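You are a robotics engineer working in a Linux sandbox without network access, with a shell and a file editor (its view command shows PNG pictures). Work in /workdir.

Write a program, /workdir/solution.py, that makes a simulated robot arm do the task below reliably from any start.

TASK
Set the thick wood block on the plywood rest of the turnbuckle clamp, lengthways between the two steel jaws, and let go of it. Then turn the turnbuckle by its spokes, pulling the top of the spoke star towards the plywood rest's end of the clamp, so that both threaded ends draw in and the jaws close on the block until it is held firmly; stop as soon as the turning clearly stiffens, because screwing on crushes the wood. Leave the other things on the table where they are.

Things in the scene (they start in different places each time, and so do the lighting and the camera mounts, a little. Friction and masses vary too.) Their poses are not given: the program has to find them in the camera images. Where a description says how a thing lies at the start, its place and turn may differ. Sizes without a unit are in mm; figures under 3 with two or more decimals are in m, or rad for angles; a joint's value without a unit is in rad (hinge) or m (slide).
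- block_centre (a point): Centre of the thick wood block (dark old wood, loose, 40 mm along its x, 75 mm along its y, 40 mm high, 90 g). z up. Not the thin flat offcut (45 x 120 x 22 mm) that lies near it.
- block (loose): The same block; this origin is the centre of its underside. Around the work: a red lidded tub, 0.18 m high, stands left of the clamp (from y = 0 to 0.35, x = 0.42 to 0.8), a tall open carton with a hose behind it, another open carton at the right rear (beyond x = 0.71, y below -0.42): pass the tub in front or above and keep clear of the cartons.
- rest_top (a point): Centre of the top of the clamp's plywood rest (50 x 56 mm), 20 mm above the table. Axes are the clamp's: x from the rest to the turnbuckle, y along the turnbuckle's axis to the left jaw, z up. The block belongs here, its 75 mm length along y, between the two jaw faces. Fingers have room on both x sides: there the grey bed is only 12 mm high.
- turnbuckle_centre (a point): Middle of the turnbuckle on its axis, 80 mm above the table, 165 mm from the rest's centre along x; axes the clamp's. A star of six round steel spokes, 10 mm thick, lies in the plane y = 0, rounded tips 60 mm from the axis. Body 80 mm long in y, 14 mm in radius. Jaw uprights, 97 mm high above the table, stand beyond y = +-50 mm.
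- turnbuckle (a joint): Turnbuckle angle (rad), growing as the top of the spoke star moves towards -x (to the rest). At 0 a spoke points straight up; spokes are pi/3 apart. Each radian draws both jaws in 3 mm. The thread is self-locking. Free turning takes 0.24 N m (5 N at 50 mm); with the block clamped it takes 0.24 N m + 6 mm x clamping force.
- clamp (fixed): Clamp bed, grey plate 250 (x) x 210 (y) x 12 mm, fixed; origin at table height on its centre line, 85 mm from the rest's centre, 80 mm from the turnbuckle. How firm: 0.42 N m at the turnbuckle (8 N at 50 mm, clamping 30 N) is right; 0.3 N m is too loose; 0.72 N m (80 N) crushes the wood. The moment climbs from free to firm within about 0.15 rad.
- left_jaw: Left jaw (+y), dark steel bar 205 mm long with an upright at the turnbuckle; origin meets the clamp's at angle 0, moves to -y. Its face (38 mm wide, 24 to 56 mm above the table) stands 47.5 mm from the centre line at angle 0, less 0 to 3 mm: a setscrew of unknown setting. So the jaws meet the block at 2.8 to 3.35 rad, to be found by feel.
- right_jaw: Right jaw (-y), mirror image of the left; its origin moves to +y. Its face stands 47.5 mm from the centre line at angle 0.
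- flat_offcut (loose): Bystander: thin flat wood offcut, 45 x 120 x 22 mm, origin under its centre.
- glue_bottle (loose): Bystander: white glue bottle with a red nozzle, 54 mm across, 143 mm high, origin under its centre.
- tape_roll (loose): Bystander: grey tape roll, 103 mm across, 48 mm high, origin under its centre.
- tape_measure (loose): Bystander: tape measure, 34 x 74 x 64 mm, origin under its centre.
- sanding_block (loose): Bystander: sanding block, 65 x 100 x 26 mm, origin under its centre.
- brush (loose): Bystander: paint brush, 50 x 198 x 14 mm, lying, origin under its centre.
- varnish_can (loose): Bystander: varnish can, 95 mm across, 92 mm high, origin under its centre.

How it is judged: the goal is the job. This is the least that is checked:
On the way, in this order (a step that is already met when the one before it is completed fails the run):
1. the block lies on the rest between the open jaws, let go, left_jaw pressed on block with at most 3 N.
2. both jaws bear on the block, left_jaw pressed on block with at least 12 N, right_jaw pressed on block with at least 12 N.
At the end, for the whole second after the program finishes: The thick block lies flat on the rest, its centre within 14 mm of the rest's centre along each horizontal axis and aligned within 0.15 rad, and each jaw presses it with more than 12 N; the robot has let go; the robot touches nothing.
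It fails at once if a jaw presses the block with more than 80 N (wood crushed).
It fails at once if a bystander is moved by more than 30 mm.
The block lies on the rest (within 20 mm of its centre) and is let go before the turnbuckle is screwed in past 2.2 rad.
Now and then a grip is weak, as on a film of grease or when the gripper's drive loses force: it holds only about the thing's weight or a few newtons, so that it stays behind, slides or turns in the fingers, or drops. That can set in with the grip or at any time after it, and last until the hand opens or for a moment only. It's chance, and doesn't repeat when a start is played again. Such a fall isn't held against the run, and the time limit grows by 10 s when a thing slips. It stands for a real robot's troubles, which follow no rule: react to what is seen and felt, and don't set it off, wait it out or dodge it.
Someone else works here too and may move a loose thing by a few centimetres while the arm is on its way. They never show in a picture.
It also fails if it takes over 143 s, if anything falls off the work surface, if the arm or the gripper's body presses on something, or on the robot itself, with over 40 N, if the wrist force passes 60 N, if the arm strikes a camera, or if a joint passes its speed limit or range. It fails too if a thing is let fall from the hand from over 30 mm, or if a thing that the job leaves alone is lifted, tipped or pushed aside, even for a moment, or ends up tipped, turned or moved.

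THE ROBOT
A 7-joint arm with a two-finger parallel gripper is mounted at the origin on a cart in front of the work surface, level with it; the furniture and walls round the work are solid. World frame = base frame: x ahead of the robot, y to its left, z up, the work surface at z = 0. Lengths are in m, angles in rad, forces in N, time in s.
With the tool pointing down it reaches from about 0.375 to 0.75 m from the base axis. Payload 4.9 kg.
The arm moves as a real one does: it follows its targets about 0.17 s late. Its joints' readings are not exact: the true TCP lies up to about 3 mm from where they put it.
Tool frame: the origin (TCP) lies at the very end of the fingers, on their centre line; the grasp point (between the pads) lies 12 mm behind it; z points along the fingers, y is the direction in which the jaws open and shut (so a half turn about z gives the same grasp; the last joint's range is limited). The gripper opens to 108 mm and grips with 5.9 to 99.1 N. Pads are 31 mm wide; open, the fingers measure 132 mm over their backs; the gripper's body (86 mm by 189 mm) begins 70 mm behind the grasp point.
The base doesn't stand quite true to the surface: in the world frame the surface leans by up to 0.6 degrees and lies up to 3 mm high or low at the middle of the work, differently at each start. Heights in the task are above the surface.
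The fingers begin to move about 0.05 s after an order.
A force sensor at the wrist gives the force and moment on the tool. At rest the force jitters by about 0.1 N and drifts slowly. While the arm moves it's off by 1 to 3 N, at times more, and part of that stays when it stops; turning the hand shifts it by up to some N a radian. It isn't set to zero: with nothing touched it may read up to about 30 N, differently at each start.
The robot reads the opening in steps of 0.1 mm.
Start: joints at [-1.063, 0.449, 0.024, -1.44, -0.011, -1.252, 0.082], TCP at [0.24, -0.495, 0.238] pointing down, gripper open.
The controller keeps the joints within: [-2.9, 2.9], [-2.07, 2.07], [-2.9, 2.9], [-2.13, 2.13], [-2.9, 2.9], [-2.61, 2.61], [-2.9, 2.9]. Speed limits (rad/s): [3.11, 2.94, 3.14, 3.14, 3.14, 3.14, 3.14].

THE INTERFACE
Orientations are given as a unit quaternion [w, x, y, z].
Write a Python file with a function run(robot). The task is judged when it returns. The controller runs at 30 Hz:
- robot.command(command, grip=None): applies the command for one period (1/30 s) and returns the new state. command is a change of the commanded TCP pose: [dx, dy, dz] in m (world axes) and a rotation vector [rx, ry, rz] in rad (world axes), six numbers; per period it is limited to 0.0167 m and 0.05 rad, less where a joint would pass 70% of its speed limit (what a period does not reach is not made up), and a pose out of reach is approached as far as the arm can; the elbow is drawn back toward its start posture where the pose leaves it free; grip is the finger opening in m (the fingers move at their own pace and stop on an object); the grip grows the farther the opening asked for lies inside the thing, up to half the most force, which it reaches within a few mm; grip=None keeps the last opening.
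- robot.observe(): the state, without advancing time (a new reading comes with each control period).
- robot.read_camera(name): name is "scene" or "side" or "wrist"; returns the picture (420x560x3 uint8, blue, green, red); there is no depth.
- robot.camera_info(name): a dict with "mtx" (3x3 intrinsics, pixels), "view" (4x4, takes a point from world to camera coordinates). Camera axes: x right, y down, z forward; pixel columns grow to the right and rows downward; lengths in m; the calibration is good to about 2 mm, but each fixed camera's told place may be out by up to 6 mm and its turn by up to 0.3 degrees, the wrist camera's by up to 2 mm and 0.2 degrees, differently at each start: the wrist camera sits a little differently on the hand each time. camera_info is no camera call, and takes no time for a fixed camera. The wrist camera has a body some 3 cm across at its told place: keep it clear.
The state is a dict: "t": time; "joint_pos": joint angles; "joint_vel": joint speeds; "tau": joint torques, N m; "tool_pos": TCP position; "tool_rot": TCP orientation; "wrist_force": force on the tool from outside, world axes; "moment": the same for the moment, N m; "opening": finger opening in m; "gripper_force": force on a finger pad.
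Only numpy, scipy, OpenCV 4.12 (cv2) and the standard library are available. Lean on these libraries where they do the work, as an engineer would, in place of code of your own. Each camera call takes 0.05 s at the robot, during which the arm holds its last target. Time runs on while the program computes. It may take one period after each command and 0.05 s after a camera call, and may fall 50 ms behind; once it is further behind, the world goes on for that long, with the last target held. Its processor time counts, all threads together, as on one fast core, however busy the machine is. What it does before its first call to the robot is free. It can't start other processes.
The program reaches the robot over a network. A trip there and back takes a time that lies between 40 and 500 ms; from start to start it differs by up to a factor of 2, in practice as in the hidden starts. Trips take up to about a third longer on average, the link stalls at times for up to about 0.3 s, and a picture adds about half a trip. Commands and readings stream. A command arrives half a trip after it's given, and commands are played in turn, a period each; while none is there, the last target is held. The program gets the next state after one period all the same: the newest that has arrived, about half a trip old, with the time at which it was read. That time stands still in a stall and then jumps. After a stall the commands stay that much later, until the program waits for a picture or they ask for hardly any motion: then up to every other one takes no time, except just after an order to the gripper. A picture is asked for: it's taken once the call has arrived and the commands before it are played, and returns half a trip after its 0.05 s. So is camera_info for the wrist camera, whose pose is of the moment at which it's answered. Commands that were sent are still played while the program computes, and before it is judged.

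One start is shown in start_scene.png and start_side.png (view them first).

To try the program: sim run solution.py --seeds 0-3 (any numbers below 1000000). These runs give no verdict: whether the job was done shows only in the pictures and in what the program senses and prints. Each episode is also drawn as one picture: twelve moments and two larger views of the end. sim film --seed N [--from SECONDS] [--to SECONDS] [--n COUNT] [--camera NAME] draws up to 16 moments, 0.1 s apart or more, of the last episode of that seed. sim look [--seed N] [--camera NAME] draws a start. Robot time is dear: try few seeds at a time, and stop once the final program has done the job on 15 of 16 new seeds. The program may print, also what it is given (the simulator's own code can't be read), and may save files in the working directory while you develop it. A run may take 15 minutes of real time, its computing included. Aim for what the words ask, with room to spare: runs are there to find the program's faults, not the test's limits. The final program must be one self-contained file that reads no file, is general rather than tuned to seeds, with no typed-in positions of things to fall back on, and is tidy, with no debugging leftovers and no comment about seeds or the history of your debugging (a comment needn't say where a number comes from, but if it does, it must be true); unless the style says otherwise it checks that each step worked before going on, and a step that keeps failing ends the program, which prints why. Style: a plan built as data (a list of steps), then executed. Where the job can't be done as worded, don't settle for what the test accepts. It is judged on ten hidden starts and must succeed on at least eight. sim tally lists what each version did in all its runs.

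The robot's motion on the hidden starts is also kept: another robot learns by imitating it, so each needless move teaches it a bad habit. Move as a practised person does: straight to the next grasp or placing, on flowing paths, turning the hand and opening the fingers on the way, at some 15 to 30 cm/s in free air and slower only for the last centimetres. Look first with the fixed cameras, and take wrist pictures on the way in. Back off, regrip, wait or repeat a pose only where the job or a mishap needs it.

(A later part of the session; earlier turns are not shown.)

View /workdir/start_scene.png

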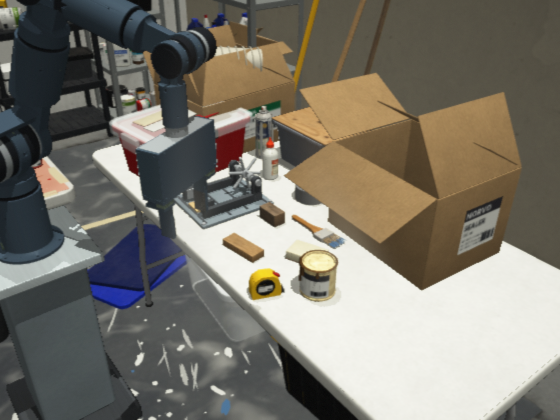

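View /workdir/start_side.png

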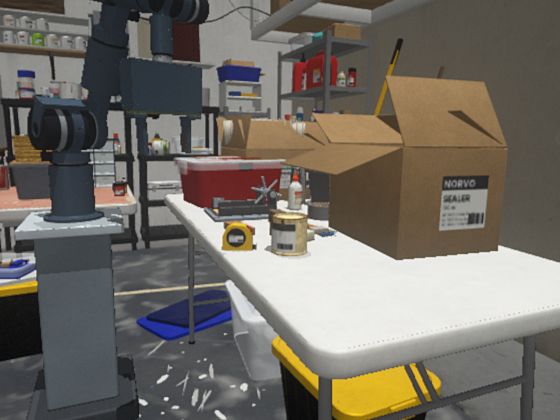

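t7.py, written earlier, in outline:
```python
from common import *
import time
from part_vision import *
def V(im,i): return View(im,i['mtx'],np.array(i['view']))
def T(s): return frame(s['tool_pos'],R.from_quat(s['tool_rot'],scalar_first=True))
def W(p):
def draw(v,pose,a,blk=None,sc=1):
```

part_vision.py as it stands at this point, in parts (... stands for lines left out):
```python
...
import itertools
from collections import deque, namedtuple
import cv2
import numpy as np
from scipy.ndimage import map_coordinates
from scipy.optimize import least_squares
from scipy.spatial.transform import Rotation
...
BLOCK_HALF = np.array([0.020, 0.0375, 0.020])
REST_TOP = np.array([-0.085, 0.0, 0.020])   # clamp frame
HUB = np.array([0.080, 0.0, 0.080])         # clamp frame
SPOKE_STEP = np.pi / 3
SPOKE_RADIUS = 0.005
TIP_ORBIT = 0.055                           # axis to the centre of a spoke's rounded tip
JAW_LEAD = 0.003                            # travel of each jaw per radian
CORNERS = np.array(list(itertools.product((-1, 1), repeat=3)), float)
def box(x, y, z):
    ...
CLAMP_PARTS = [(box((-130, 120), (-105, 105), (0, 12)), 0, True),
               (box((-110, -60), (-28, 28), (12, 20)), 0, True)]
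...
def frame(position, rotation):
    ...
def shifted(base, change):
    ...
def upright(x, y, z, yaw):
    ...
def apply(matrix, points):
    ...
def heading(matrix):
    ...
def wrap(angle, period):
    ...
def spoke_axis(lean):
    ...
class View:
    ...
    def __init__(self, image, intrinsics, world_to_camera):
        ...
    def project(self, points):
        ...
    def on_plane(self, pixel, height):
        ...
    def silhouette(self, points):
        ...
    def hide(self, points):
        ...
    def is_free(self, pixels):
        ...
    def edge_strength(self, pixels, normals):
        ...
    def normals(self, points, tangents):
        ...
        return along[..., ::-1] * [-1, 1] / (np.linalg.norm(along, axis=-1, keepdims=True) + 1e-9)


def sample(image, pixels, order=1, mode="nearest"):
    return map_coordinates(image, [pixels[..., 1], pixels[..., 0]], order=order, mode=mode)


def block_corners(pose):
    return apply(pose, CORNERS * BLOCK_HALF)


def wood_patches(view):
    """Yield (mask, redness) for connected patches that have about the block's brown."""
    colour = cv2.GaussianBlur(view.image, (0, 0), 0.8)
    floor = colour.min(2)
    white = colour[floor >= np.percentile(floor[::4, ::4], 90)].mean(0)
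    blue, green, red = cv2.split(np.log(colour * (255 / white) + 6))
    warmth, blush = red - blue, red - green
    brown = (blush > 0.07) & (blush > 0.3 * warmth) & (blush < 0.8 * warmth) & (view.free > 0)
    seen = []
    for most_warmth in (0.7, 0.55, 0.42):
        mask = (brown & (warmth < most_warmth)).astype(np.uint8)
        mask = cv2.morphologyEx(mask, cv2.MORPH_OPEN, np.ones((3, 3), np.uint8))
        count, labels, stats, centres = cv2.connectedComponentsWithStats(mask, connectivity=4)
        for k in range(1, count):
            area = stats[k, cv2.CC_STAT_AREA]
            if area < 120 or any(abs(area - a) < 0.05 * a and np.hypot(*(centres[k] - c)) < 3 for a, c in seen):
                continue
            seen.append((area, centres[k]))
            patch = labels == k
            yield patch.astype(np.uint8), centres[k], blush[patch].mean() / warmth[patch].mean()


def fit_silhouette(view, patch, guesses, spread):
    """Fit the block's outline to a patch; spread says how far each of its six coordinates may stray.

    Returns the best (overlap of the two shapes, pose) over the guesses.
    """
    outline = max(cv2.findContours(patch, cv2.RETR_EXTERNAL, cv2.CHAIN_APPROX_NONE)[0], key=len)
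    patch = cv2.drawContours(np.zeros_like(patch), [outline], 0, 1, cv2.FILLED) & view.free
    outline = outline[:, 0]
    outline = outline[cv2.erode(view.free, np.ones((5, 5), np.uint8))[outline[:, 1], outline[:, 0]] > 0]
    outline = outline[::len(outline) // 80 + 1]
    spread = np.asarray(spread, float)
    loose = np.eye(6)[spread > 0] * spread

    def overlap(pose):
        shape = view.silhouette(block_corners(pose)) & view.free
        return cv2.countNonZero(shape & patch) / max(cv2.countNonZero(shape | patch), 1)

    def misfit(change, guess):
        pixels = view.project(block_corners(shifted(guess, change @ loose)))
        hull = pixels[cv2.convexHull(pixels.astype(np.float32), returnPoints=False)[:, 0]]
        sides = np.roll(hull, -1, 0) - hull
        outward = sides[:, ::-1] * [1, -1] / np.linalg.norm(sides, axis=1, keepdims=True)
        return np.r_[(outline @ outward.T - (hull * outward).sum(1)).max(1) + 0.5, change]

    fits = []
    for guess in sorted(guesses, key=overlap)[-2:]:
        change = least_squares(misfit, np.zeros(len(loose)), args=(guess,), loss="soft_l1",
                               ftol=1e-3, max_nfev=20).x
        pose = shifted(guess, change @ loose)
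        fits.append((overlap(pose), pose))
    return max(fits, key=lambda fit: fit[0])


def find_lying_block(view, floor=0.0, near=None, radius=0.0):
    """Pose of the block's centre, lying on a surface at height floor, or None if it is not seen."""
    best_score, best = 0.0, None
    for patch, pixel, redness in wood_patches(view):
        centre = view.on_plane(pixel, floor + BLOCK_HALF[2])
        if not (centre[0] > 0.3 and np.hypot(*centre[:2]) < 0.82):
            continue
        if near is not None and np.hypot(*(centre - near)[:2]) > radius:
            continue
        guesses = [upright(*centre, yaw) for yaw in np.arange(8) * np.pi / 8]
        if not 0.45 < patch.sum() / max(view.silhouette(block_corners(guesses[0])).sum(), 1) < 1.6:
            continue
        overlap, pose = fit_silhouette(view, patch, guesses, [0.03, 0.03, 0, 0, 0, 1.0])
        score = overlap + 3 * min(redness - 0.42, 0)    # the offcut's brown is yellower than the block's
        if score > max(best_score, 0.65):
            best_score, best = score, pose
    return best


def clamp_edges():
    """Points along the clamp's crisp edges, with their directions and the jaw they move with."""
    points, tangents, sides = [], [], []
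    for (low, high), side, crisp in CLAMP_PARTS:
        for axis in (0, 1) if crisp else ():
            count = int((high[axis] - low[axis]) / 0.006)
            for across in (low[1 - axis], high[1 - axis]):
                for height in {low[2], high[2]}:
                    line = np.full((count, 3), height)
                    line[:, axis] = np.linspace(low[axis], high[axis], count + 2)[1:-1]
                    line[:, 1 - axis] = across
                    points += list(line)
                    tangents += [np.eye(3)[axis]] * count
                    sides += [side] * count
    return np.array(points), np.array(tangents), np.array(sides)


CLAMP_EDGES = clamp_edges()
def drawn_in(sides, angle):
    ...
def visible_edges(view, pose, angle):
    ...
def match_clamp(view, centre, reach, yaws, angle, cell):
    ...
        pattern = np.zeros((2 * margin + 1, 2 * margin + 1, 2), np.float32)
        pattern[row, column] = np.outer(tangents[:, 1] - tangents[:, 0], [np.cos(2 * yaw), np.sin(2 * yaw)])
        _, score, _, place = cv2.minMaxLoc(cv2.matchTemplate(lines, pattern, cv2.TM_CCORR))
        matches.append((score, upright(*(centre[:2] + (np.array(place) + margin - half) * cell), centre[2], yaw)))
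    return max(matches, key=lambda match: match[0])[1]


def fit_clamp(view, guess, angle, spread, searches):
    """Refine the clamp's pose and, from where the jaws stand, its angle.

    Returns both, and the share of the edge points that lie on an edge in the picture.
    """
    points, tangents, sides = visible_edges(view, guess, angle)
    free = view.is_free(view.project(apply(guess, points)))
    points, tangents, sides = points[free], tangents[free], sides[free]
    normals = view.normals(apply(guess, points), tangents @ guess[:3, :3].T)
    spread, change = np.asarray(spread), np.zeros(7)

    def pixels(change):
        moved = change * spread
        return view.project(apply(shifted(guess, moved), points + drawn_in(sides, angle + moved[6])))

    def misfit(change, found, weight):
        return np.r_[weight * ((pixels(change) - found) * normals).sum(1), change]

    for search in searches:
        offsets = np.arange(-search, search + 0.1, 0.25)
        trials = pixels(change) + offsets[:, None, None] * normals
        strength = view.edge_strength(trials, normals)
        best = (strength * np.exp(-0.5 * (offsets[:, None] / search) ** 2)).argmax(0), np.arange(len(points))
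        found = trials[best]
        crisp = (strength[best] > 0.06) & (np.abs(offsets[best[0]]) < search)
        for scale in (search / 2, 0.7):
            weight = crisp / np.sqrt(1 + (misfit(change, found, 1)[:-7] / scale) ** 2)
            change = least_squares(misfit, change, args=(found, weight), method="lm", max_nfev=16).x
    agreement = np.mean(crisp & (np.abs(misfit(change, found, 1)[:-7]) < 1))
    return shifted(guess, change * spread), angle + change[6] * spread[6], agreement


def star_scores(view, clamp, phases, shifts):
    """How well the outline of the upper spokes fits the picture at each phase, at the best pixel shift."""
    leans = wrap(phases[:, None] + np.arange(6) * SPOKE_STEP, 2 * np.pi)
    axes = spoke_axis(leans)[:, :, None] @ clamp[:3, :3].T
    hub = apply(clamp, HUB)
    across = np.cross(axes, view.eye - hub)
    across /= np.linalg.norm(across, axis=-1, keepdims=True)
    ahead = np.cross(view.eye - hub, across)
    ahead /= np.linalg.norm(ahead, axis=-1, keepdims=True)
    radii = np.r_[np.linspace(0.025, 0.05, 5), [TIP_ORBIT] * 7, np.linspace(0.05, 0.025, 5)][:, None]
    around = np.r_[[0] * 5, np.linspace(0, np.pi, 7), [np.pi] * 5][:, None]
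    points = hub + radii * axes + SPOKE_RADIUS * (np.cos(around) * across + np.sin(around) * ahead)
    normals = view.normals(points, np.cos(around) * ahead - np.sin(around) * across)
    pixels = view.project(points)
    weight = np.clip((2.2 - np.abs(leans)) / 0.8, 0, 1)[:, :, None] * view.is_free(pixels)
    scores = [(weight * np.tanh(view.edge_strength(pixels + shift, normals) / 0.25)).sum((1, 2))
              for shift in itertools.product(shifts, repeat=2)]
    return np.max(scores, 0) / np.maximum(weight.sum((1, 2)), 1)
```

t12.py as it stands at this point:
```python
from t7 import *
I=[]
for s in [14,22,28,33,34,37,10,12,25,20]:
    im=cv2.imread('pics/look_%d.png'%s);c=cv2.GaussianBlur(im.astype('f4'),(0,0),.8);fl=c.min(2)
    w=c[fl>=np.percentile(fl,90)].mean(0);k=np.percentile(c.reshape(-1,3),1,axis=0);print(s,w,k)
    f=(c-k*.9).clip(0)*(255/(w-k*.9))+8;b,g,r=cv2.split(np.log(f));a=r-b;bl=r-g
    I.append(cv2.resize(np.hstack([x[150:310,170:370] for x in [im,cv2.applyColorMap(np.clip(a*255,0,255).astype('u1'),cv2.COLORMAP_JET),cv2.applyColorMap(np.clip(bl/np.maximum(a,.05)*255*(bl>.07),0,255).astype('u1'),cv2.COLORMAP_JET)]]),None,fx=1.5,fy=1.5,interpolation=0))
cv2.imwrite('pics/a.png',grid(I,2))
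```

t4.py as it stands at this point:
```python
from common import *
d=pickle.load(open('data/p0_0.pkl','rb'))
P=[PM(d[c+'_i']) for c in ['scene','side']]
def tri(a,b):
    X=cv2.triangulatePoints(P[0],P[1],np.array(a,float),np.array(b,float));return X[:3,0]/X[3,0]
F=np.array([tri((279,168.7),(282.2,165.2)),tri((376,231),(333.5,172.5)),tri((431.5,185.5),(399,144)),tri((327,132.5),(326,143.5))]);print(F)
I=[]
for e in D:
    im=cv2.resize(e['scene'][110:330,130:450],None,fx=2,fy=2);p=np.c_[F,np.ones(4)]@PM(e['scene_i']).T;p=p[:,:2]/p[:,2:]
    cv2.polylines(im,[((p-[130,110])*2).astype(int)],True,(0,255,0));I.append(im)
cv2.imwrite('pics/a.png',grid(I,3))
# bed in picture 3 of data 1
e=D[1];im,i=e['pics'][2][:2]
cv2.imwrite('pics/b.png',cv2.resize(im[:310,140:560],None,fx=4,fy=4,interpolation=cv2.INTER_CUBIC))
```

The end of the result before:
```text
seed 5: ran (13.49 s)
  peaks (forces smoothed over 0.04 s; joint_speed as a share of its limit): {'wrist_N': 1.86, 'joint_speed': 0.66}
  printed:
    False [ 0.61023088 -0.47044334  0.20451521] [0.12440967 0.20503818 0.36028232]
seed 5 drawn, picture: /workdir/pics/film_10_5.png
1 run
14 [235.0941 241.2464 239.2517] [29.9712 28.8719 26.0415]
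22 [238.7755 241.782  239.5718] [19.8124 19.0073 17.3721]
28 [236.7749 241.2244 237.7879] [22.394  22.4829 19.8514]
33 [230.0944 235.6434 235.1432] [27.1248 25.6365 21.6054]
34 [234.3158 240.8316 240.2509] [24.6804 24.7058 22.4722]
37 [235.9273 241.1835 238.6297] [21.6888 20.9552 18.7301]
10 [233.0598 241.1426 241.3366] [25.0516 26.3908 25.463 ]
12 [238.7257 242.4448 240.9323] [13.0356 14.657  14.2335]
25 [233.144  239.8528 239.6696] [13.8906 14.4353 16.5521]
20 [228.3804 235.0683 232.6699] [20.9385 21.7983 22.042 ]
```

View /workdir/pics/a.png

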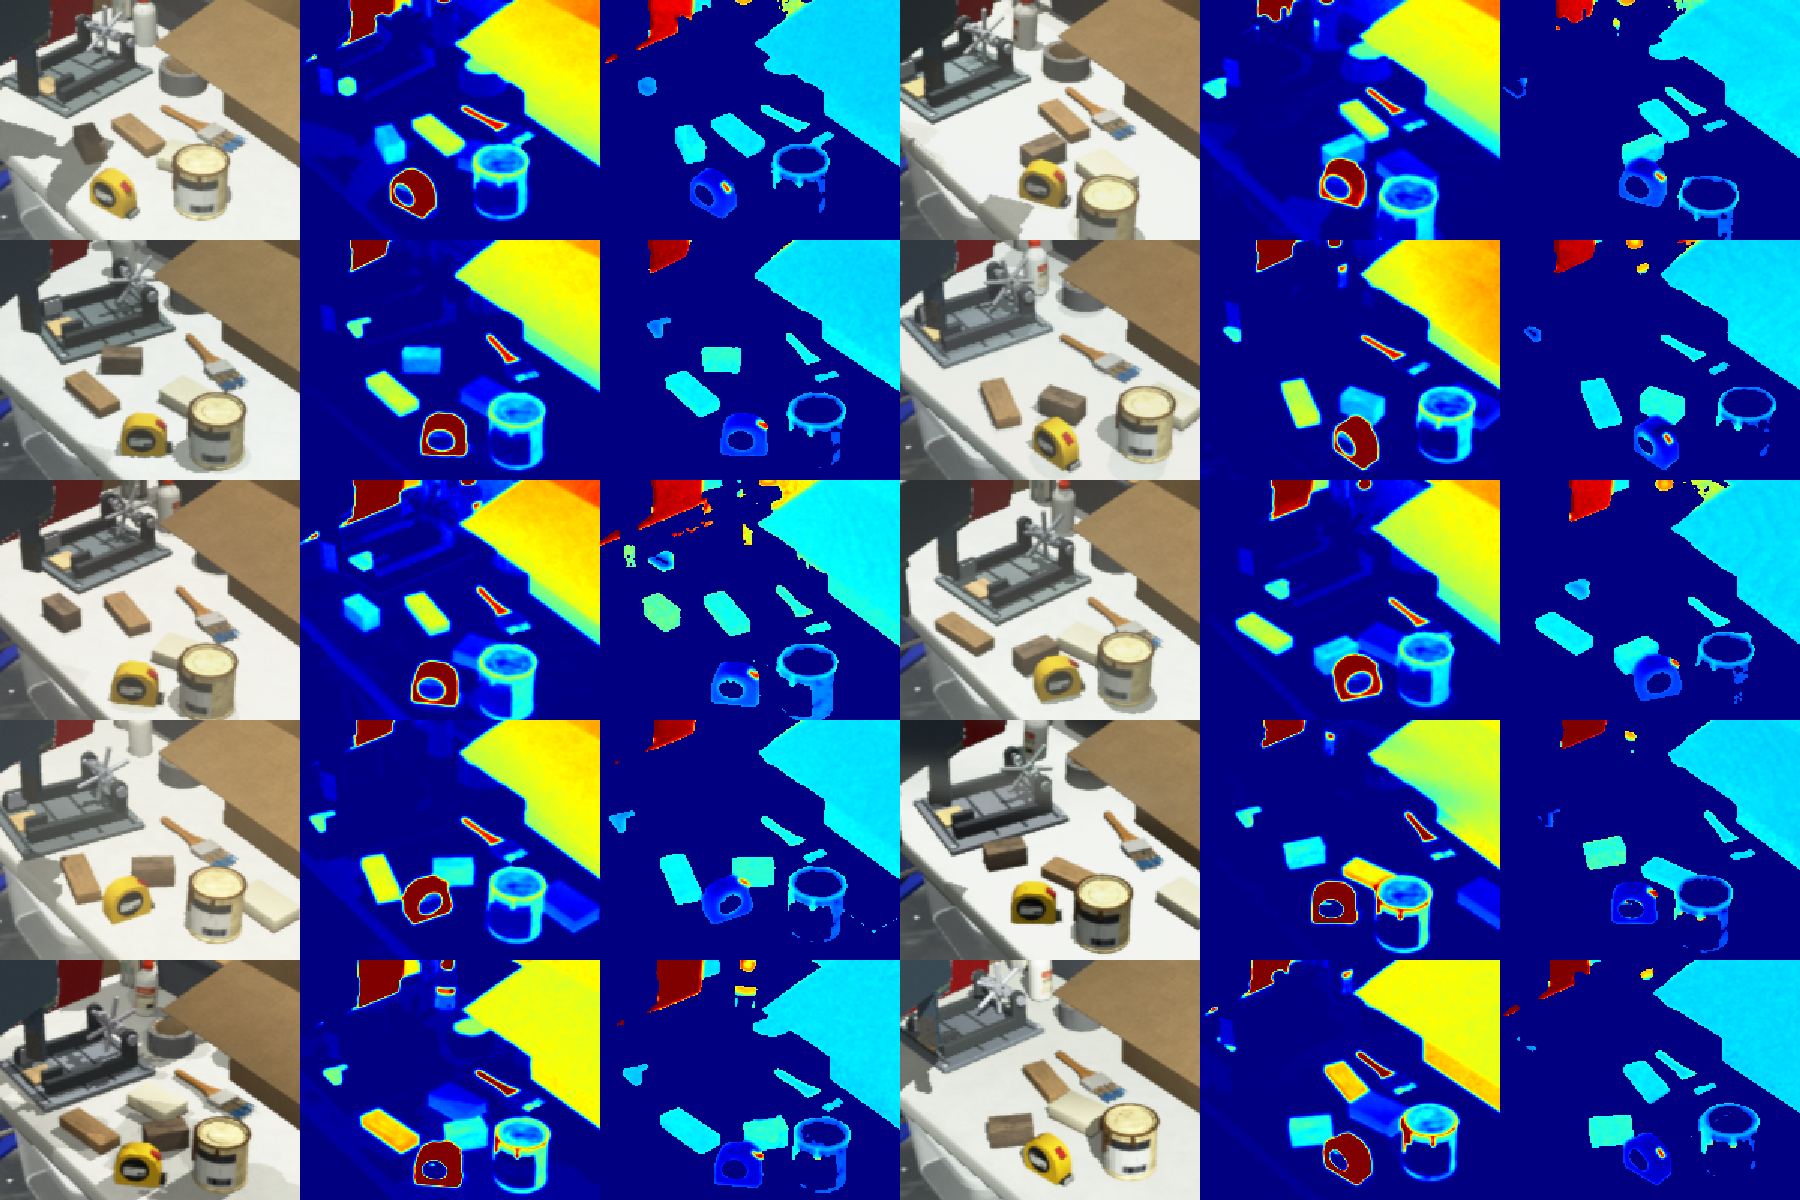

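```bash
cd /workdir; python3 - <<'E'
s=open('part_vision.py').read()
a=s.index('def wood_patches');b=s.index('def fit_silhouette')
s=s[:a]+'''def tints(view):
    """Log ratios red/blue (warmth) and red/green (blush), with haze and the light's colour taken out."""
    colour = cv2.GaussianBlur(view.image, (0, 0), 0.8)
    darkest = colour.min(2)
    black, bright = np.percentile(darkest[::3, ::3], [1, 90]) * [0.8, 1]
    white = colour[darkest >= bright].mean(0)
    blue, green, red = cv2.split(np.log(np.maximum(colour - black, 0) * (255 / (white - black)) + 10))
    return red - blue, red - green


def is_yellow(warmth, blush):
    return (warmth > 0.8) & (blush < 0.28 * warmth)


def wood_patches(view):
    """Yield (mask, centre, doubt) for the brown patches; doubt grows as the colour departs from the block's."""
    warmth, blush = tints(view)
    view.free[cv2.dilate(is_yellow(warmth, blush).astype(np.uint8), np.ones((3, 3), np.uint8)) > 0] = 0
    brown = (blush > 0.07) & (blush > 0.3 * warmth) & (blush < 0.8 * warmth) & (view.free > 0)
    seen = []
    for least_warmth, most_warmth in ((0.15, 0.75), (0.15, 0.58), (0.15, 0.46), (0.26, 0.7)):
        mask = (brown & (warmth > least_warmth) & (warmth < most_warmth)).astype(np.uint8)
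        mask = cv2.morphologyEx(mask, cv2.MORPH_OPEN, np.ones((3, 3), np.uint8))
        count, labels, stats, centres = cv2.connectedComponentsWithStats(mask, connectivity=4)
        for k in range(1, count):
            area = stats[k, cv2.CC_STAT_AREA]
            if area < 120 or any(abs(area - a) < 0.05 * a and np.hypot(*(centres[k] - c)) < 3 for a, c in seen):
                continue
            seen.append((area, centres[k]))
            patch = labels == k
            yield patch.astype(np.uint8), centres[k], max(np.median(warmth[patch]) - 0.43, 0)


def find_tall_things(view):
    """Boxes round the tape measure and the can, the bystanders that a low hand could brush."""
    warmth, blush = tints(view)
    yellow = is_yellow(warmth, blush)
    beside_yellow = cv2.dilate(yellow.astype(np.uint8), np.ones((5, 5), np.uint8)) > 0
    brass = (warmth > 0.2) & (blush < 0.29 * warmth) & ~beside_yellow
    boxes = []
    for mask, radius, height in ((yellow, 0.04, 0.064), (brass, 0.048, 0.092)):
        mask = cv2.morphologyEx(mask.astype(np.uint8), cv2.MORPH_CLOSE, np.ones((3, 3), np.uint8))
        outlines = cv2.findContours(mask, cv2.RETR_EXTERNAL, cv2.CHAIN_APPROX_SIMPLE)[0]
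        for left, top, wide, high in sorted(map(cv2.boundingRect, outlines), key=lambda r: -r[2] * r[3]):
            centre = view.on_plane([left + wide / 2, top + high / 2], height / 2)
            if in_reach(centre, 0.95) and centre[1] < 0 and wide * high > 250:
                boxes.append(centre + np.outer([-1, 1], [radius, radius, height / 2]))
                break
    return boxes


def in_reach(point, distance=0.8):
    return point[0] > 0.3 and np.hypot(*point[:2]) < distance


'''+s[b:]
a=s.index('def find_lying_block');b=s.index('def clamp_edges')
s=s[:a]+'''def find_lying_block(view, floor=0.0, floor_spread=0.0, near=None, radius=0.0):
    """Pose of the block's centre, lying on a surface at about height floor, or None if it is not seen."""
    best_score, best = 0.6, None
    for patch, pixel, doubt in wood_patches(view):
        centre = view.on_plane(pixel, floor + BLOCK_HALF[2])
        if not in_reach(centre) or (near is not None and np.hypot(*(centre - near)[:2]) > radius):
            continue
        guesses = [upright(*centre, yaw) for yaw in np.arange(8) * np.pi / 8]
        if not 0.4 < patch.sum() / max(view.silhouette(block_corners(guesses[0])).sum(), 1) < 1.6:
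            continue
        overlap, pose = fit_silhouette(view, patch, guesses, [0.03, 0.03, floor_spread, 0, 0, 1.0])
        print('   cand',pose[:3,3],'%.2f %.2f'%(overlap,doubt))  #DEV
        if overlap - doubt > best_score:
            best_score, best = overlap - doubt, pose
    return best


'''+s[b:]
open('part_vision.py','w').write(s)
E
cat > t13.py <<'E'
from t7 import *
import part_vision as pv
e=D[0];I=[];C=[]
pv.print=lambda *a:C.append(a[2])
for s in [1]+list(range(3,43)):
    im=cv2.imread('pics/look_%d.png'%s);v=V(im,e['scene_i']);C.clear();t=time.process_time()
    T_=find_tall_things(v);b=find_lying_block(v);print(s,C,len(T_),'%.2f'%(time.process_time()-t))
    o=draw(v,None,0,b,1.5)
    for lo,hi in T_: cv2.polylines(o,[cv2.convexHull((v.project((lo+hi)/2+CORNERS*(hi-lo)/2)*1.5).astype('i4'))],True,(255,0,0))
    I.append(o[270:500,270:560])
cv2.imwrite('pics/b.png',grid(I,7))
for e in D:
    C.clear();b=find_lying_block(W(e['pics'][0]),0,.01);print(ps(b),C)
E
python3 t13.py
```

View /workdir/pics/b.png

```text
1 ['0.79 0.23', '0.84 0.00', '0.65 0.23', '0.80 0.01'] 2 0.14
3 ['0.76 0.00', '0.82 0.18', '0.69 0.00'] 2 0.25
4 ['0.78 0.00', '0.77 0.14', '0.54 0.13', '0.69 0.00', '0.77 0.14'] 2 0.23
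5 ['0.58 0.18', '0.70 0.22', '0.82 0.03', '0.63 0.22', '0.78 0.04'] 2 0.23
6 ['0.82 0.00', '0.73 0.10', '0.68 0.00'] 2 0.12
7 ['0.59 0.09', '0.74 0.00', '0.87 0.14', '0.37 0.14', '0.68 0.00', '0.86 0.14'] 2 0.19
8 ['0.79 0.20', '0.81 0.00', '0.77 0.00'] 2 0.17
9 ['0.83 0.18', '0.81 0.00', '0.75 0.00'] 2 0.25
10 ['0.83 0.14', '0.85 0.00', '0.38 0.14', '0.83 0.14', '0.78 0.00'] 2 0.18
11 ['0.75 0.20', '0.83 0.00', '0.61 0.00', '0.68 0.20', '0.77 0.00'] 2 0.18
12 ['0.79 0.00', '0.63 0.18', '0.75 0.00', '0.60 0.18'] 2 0.19
13 ['0.83 0.00', '0.70 0.18', '0.61 0.00', '0.78 0.00', '0.69 0.18'] 2 0.16
14 ['0.59 0.10', '0.73 0.09', '0.60 0.00', '0.71 0.09'] 2 0.20
15 ['0.64 0.19', '0.82 0.00', '0.49 0.00', '0.62 0.19', '0.77 0.01'] 2 0.20
16 ['0.78 0.00', '0.82 0.20', '0.76 0.00', '0.79 0.20'] 2 0.15
17 ['0.78 0.24', '0.86 0.02', '0.56 0.24', '0.80 0.03'] 2 0.19
18 ['0.79 0.00', '0.72 0.13', '0.60 0.13', '0.71 0.00'] 2 0.23
19 ['0.72 0.20', '0.77 0.00', '0.60 0.00', '0.71 0.20', '0.72 0.00'] 2 0.17
20 ['0.82 0.21', '0.86 0.00', '0.77 0.21', '0.80 0.00'] 2 0.18
21 ['0.69 0.18', '0.78 0.00', '0.43 0.00', '0.69 0.18'] 2 0.19
22 ['0.45 0.00', '0.47 0.00', '0.53 0.00', '0.73 0.10'] 2 0.16
23 ['0.89 0.00', '0.79 0.18', '0.76 0.00', '0.84 0.00'] 2 0.23
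24 ['0.77 0.00', '0.76 0.15', '0.68 0.00', '0.73 0.15'] 2 0.20
25 ['0.56 0.17', '0.72 0.22', '0.84 0.00', '0.54 0.09', '0.71 0.22', '0.81 0.00'] 2 0.18
26 ['0.79 0.00', '0.68 0.17', '0.73 0.00'] 2 0.16
27 ['0.86 0.01', '0.81 0.20', '0.37 0.00', '0.81 0.01', '0.79 0.20'] 2 0.20
28 ['0.48 0.00', '0.73 0.09', '0.74 0.09'] 2 0.18
29 ['0.81 0.02', '0.78 0.21', '0.77 0.03', '0.67 0.21'] 2 0.14
30 ['0.68 0.19', '0.88 0.00', '0.67 0.00', '0.63 0.19', '0.84 0.00'] 2 0.19
31 ['0.79 0.00', '0.67 0.12', '0.55 0.07', '0.61 0.00', '0.65 0.13'] 2 0.20
32 ['0.72 0.13', '0.78 0.00', '0.52 0.12', '0.70 0.13', '0.74 0.00'] 2 0.16
33 ['0.85 0.07', '0.76 0.00', '0.83 0.07'] 2 0.17
34 ['0.79 0.11', '0.78 0.00', '0.77 0.12', '0.54 0.00'] 2 0.18
35 ['0.88 0.02', '0.84 0.02'] 2 0.15
36 ['0.78 0.22', '0.84 0.02', '0.60 0.22', '0.80 0.03'] 2 0.20
37 ['0.70 0.08', '0.75 0.00', '0.68 0.09'] 2 0.13
38 ['0.83 0.00', '0.86 0.18', '0.77 0.00', '0.81 0.18'] 2 0.14
39 ['0.69 0.10', '0.77 0.00', '0.68 0.11', '0.69 0.00'] 2 0.18
40 ['0.81 0.18', '0.76 0.00', '0.60 0.00', '0.79 0.18', '0.73 0.00'] 2 0.23
41 ['0.77 0.20', '0.81 0.01', '0.71 0.20', '0.77 0.02'] 2 0.19
42 ['0.86 0.00', '0.75 0.19', '0.72 0.00', '0.83 0.00'] 2 0.16
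[ 519.406 -331.403    1.153    1.164] ['0.74 0.12', '0.95 0.00', '0.70 0.12', '0.93 0.00']
[ 445.992 -425.571    8.864    0.903] ['0.96 0.00', '0.64 0.23', '0.79 0.00', '0.56 0.23']
[ 476.357 -465.898   14.638    2.084] ['0.97 0.00', '0.64 0.19', '0.90 0.00']
[ 585.352 -358.431    1.651   -0.351] ['0.72 0.19', '0.96 0.00', '0.91 0.00']
[ 460.673 -323.712    7.488    1.233] ['0.72 0.20', '0.96 0.03', '0.79 0.02', '0.91 0.03']
[ 429.991 -505.563   13.815    2.058] ['0.96 0.08', '0.91 0.08']
```

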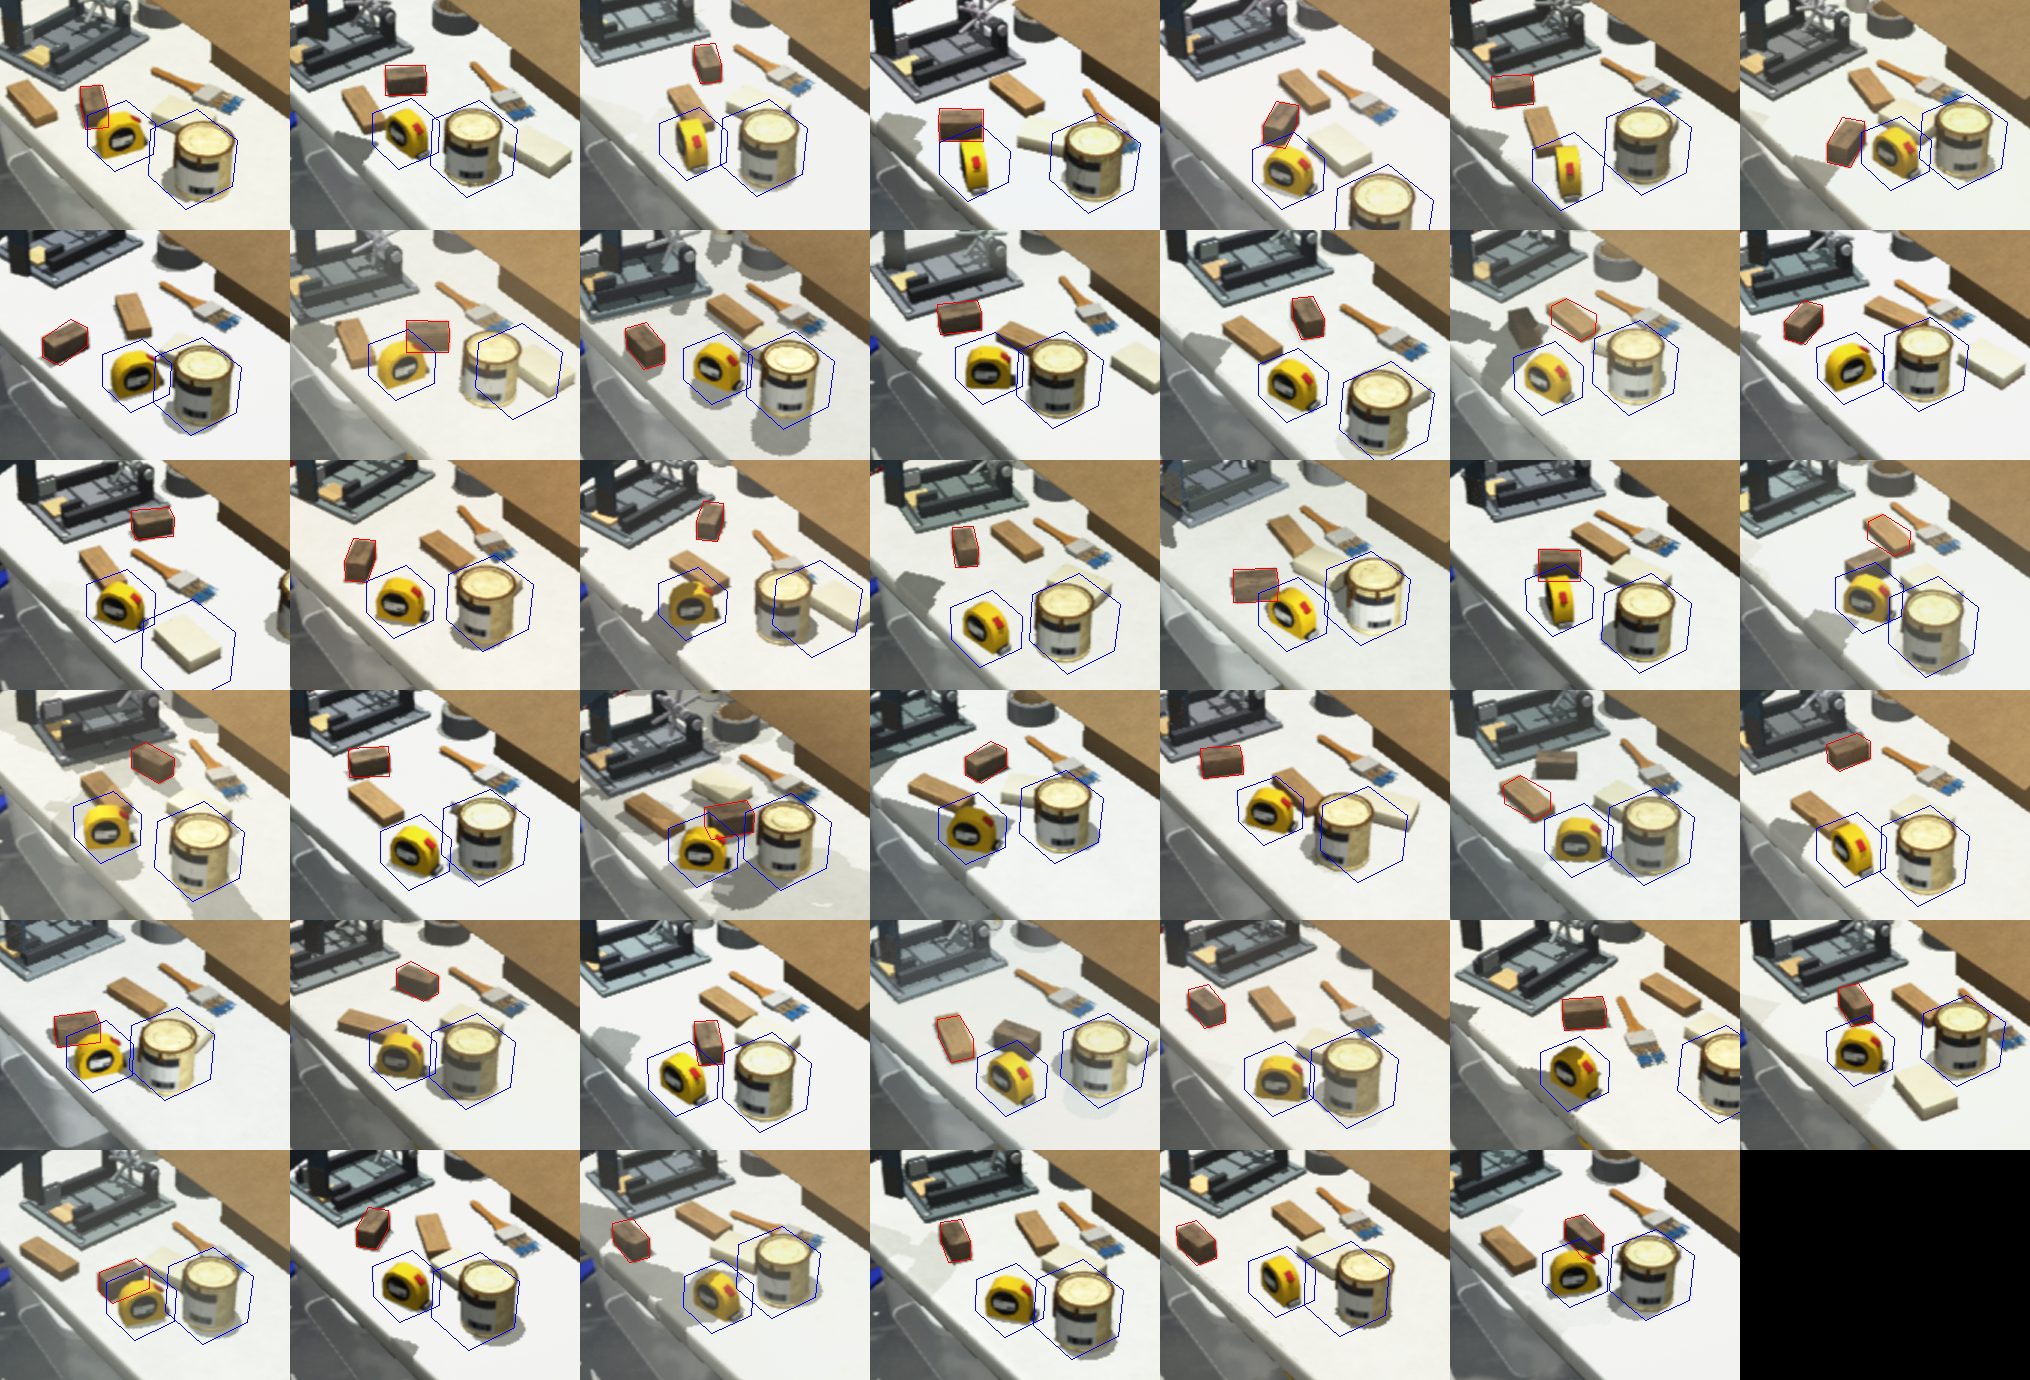

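```bash
cd /workdir; python3 - <<'E'
s=open('part_vision.py').read()
s=s.replace("""    brown = (blush > 0.07) & (blush > 0.3 * warmth) & (blush < 0.8 * warmth) & (view.free > 0)
    seen = []
    for least_warmth, most_warmth in ((0.15, 0.75), (0.15, 0.58), (0.15, 0.46), (0.26, 0.7)):
        mask = (brown & (warmth > least_warmth) & (warmth < most_warmth)).astype(np.uint8)
""","""    brown = (blush > 0.29 * warmth) & (blush < 0.8 * warmth) & (view.free > 0)
    seen = []
    for least_blush, most_warmth in ((0.04, 0.7), (0.04, 0.45), (0.07, 0.56), (0.11, 0.7)):
        mask = (brown & (blush > least_blush) & (warmth < most_warmth)).astype(np.uint8)
""").replace("max(np.median(warmth[patch]) - 0.43, 0)","2 * max(np.median(warmth[patch]) - 0.42, 0)").replace("best_score, best = 0.6, None","best_score, best = 0.5, None")
a=s.index('def fit_clamp');b=s.index('def star_scores')
s=s[:a]+'''def fit_clamp(view, guess, angle, spread, searches):
    """Refine the clamp's pose and, from where the jaws stand, its angle. Also returns the agreement."""
    points, tangents, sides = visible_edges(view, guess, angle)
    change, agreement = fit_edges(view, lambda c: apply(shifted(guess, c), points + drawn_in(sides, angle + c[6])),
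                                  tangents @ guess[:3, :3].T, spread, searches)
    return shifted(guess, change), angle + change[6], agreement


'''+s[b:]
a=s.index('def block_corners')
s=s[:a]+'''def fit_edges(view, model, tangents, spread, searches):
    """Fit model(change), which gives points on edges, to the picture's edges, searching so many pixels per round.

    spread says how far each coordinate of change may stray. Returns change, and the agreement:
    the share of the points that end up on an edge.
    """
    spread, change = np.asarray(spread), np.zeros(len(spread))
    free = view.is_free(view.project(model(change)))
    normals = view.normals(model(change), tangents)[free]

    def pixels(change):
        return view.project(model(change * spread)[free])

    def misfit(change, found, weight):
        return np.r_[weight * ((pixels(change) - found) * normals).sum(1), change]

    for search in searches:
        offsets = np.arange(-search, search + 0.1, 0.2)
        trials = pixels(change) + offsets[:, None, None] * normals
        strength = view.edge_strength(trials, normals)
        best = (strength * np.exp(-0.5 * (offsets[:, None] / search) ** 2)).argmax(0), np.arange(free.sum())
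        found = trials[best]
        crisp = (strength[best] > 0.06) & (np.abs(offsets[best[0]]) < search - 0.1)
        for scale in (search / 2, 0.7):
            weight = crisp / np.sqrt(1 + (misfit(change, found, 1)[:-len(spread)] / scale) ** 2)
            change = least_squares(misfit, change, args=(found, weight), method="lm", max_nfev=16).x
    on_edge = crisp & (np.abs(misfit(change, found, 1)[:-len(spread)]) < 1)
    return change * spread, on_edge.sum() / max(free.sum(), 1)


'''+s[a:]
a=s.index('def find_lying_block')
s=s[:a]+'''def refine_block(view, guess, spread):
    """Sharpen a pose of the block on the edges of the faces that are turned to the camera."""
    eye = apply(np.linalg.inv(guess), view.eye)
    points, tangents = [], []
    for axis, corner in itertools.product(range(3), CORNERS):
        if corner[axis] > 0 and np.delete(corner * eye > BLOCK_HALF, axis).any():
            along = np.eye(3)[axis]
            points += [BLOCK_HALF * corner * (1 - along * u) for u in np.linspace(0.15, 1.85, 14)]
            tangents += [guess[:3, axis]] * 14
    change, _ = fit_edges(view, lambda c: apply(shifted(guess, c), points), np.array(tangents), spread, [3, 2])
    return shifted(guess, change)


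'''+s[a:]
open('part_vision.py','w').write(s)
s=open('t13.py').read()
s=s.replace("C.clear();b=find_lying_block(W(e['pics'][0]),0,.01);print(ps(b),C)","C.clear();w=W(e['pics'][0]);b=find_lying_block(w,0,.002);print(ps(b),ps(refine_block(w,b,[.003,.003,.01,0,0,.05])),C)")
open('t13.py','w').write(s)
E
python3 t13.py
```

View /workdir/pics/b.png

```text
1 ['0.66 0.48', '0.89 0.02', '0.73 0.02', '0.63 0.48'] 2 0.30
3 ['0.82 0.00', '0.83 0.37', '0.76 0.00', '0.68 0.00', '0.78 0.38'] 2 0.33
4 ['0.85 0.00', '0.81 0.29', '0.78 0.00', '0.66 0.00', '0.77 0.30'] 2 0.28
5 ['0.61 0.36', '0.65 0.45', '0.84 0.07', '0.81 0.07', '0.63 0.46', '0.77 0.09'] 2 0.35
6 ['0.87 0.00', '0.42 0.00', '0.73 0.23', '0.70 0.00'] 2 0.26
7 ['0.63 0.20', '0.80 0.00', '0.87 0.30', '0.74 0.00', '0.56 0.00', '0.85 0.30'] 2 0.25
8 ['0.83 0.41', '0.85 0.00', '0.83 0.00', '0.77 0.42', '0.73 0.00'] 2 0.21
9 ['0.85 0.38', '0.85 0.00', '0.81 0.00', '0.85 0.39', '0.75 0.00'] 2 0.33
10 ['0.83 0.30', '0.89 0.00', '0.84 0.00', '0.82 0.30', '0.78 0.00'] 2 0.29
11 ['0.75 0.41', '0.88 0.00', '0.63 0.00', '0.83 0.00', '0.67 0.42', '0.78 0.00'] 2 0.24
12 ['0.84 0.00', '0.64 0.37', '0.79 0.00', '0.74 0.00', '0.58 0.38'] 2 0.16
13 ['0.87 0.00', '0.72 0.37', '0.66 0.00', '0.83 0.00', '0.77 0.00', '0.69 0.38'] 2 0.17
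14 ['0.63 0.20', '0.74 0.19', '0.76 0.00', '0.74 0.20', '0.60 0.00', '0.70 0.20'] 2 0.23
15 ['0.65 0.39', '0.87 0.00', '0.82 0.02', '0.63 0.40', '0.78 0.03'] 2 0.16
16 ['0.85 0.00', '0.86 0.41', '0.78 0.00', '0.75 0.00', '0.78 0.42'] 2 0.22
17 ['0.56 0.49', '0.90 0.04', '0.86 0.05', '0.56 0.50', '0.80 0.07'] 2 0.25
18 ['0.87 0.00', '0.70 0.28', '0.79 0.00', '0.71 0.00', '0.71 0.29'] 2 0.24
19 ['0.73 0.42', '0.80 0.00', '0.77 0.00', '0.70 0.43', '0.71 0.00'] 2 0.27
20 ['0.83 0.44', '0.89 0.00', '0.86 0.00', '0.76 0.45', '0.80 0.00'] 2 0.16
21 ['0.69 0.38', '0.84 0.00', '0.45 0.00', '0.78 0.00', '0.68 0.39', '0.79 0.00'] 2 0.18
22 ['0.51 0.00', '0.63 0.00', '0.39 0.00', '0.70 0.23'] 2 0.29
23 ['0.94 0.00', '0.80 0.37', '0.73 0.00', '0.89 0.00', '0.82 0.00', '0.75 0.37'] 2 0.23
24 ['0.57 0.27', '0.81 0.00', '0.74 0.32', '0.77 0.00', '0.67 0.00', '0.73 0.33'] 2 0.24
25 ['0.55 0.35', '0.74 0.45', '0.89 0.00', '0.51 0.20', '0.85 0.00', '0.70 0.46', '0.79 0.00'] 2 0.32
26 ['0.84 0.00', '0.69 0.35', '0.79 0.00', '0.72 0.00', '0.65 0.36'] 2 0.16
27 ['0.93 0.01', '0.80 0.42', '0.40 0.00', '0.87 0.04', '0.83 0.05', '0.79 0.43'] 2 0.18
28 ['0.80 0.00', '0.74 0.19', '0.48 0.00', '0.73 0.20', '0.72 0.21'] 2 0.16
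29 ['0.87 0.04', '0.69 0.43', '0.80 0.04', '0.66 0.44'] 2 0.14
30 ['0.67 0.39', '0.90 0.00', '0.57 0.00', '0.88 0.00', '0.63 0.40', '0.84 0.00'] 2 0.30
31 ['0.87 0.00', '0.69 0.22', '0.79 0.00', '0.64 0.28'] 2 0.15
32 ['0.74 0.27', '0.82 0.00', '0.78 0.00', '0.70 0.28', '0.75 0.00'] 2 0.15
33 ['0.84 0.16', '0.84 0.00', '0.85 0.16', '0.76 0.00', '0.84 0.16'] 2 0.22
34 ['0.80 0.20', '0.85 0.00', '0.78 0.00', '0.48 0.11', '0.77 0.25', '0.57 0.00'] 2 0.24
35 ['0.93 0.05', '0.88 0.06', '0.82 0.07'] 2 0.13
36 ['0.72 0.46', '0.89 0.06', '0.84 0.06', '0.58 0.47', '0.79 0.07'] 2 0.17
37 ['0.71 0.16', '0.78 0.00', '0.70 0.18', '0.75 0.00', '0.67 0.20'] 2 0.18
38 ['0.86 0.00', '0.87 0.37', '0.83 0.00', '0.78 0.00', '0.82 0.38'] 2 0.14
39 ['0.72 0.21', '0.86 0.00', '0.59 0.19', '0.77 0.00', '0.68 0.24', '0.69 0.00'] 2 0.16
40 ['0.82 0.38', '0.82 0.00', '0.61 0.00', '0.76 0.00', '0.78 0.39', '0.72 0.00'] 2 0.16
41 ['0.78 0.42', '0.85 0.03', '0.81 0.05', '0.71 0.43', '0.77 0.06'] 2 0.16
42 ['0.90 0.00', '0.74 0.39', '0.74 0.00', '0.86 0.00', '0.73 0.39'] 2 0.23
[ 517.538 -333.769    8.937    1.166] [ 517.644 -333.653    7.866    1.169] ['0.67 0.26', '0.96 0.00', '0.51 0.23', '0.72 0.27', '0.93 0.00']
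[ 445.678 -425.905   15.719    0.902] [ 445.782 -425.712   13.061    0.905] ['0.58 0.47', '0.95 0.01', '0.78 0.00', '0.95 0.02']
[ 475.772 -465.795   19.622    2.086] [ 475.524 -465.471   19.769    2.077] ['0.96 0.00', '0.61 0.39', '0.90 0.00']
[ 581.95  -360.199   11.087   -0.356] [ 582.302 -359.728    8.192   -0.363] ['0.68 0.41', '0.96 0.00', '0.87 0.00', '0.93 0.00']
[ 460.345 -325.173   13.06     1.235] [ 460.364 -324.756   10.817    1.23 ] ['0.64 0.41', '0.94 0.06', '0.74 0.04', '0.91 0.07']
[ 429.995 -504.53    20.488    2.06 ] [ 429.83  -505.887   12.559    2.058] ['0.97 0.17', '0.86 0.17', '0.96 0.18']
```

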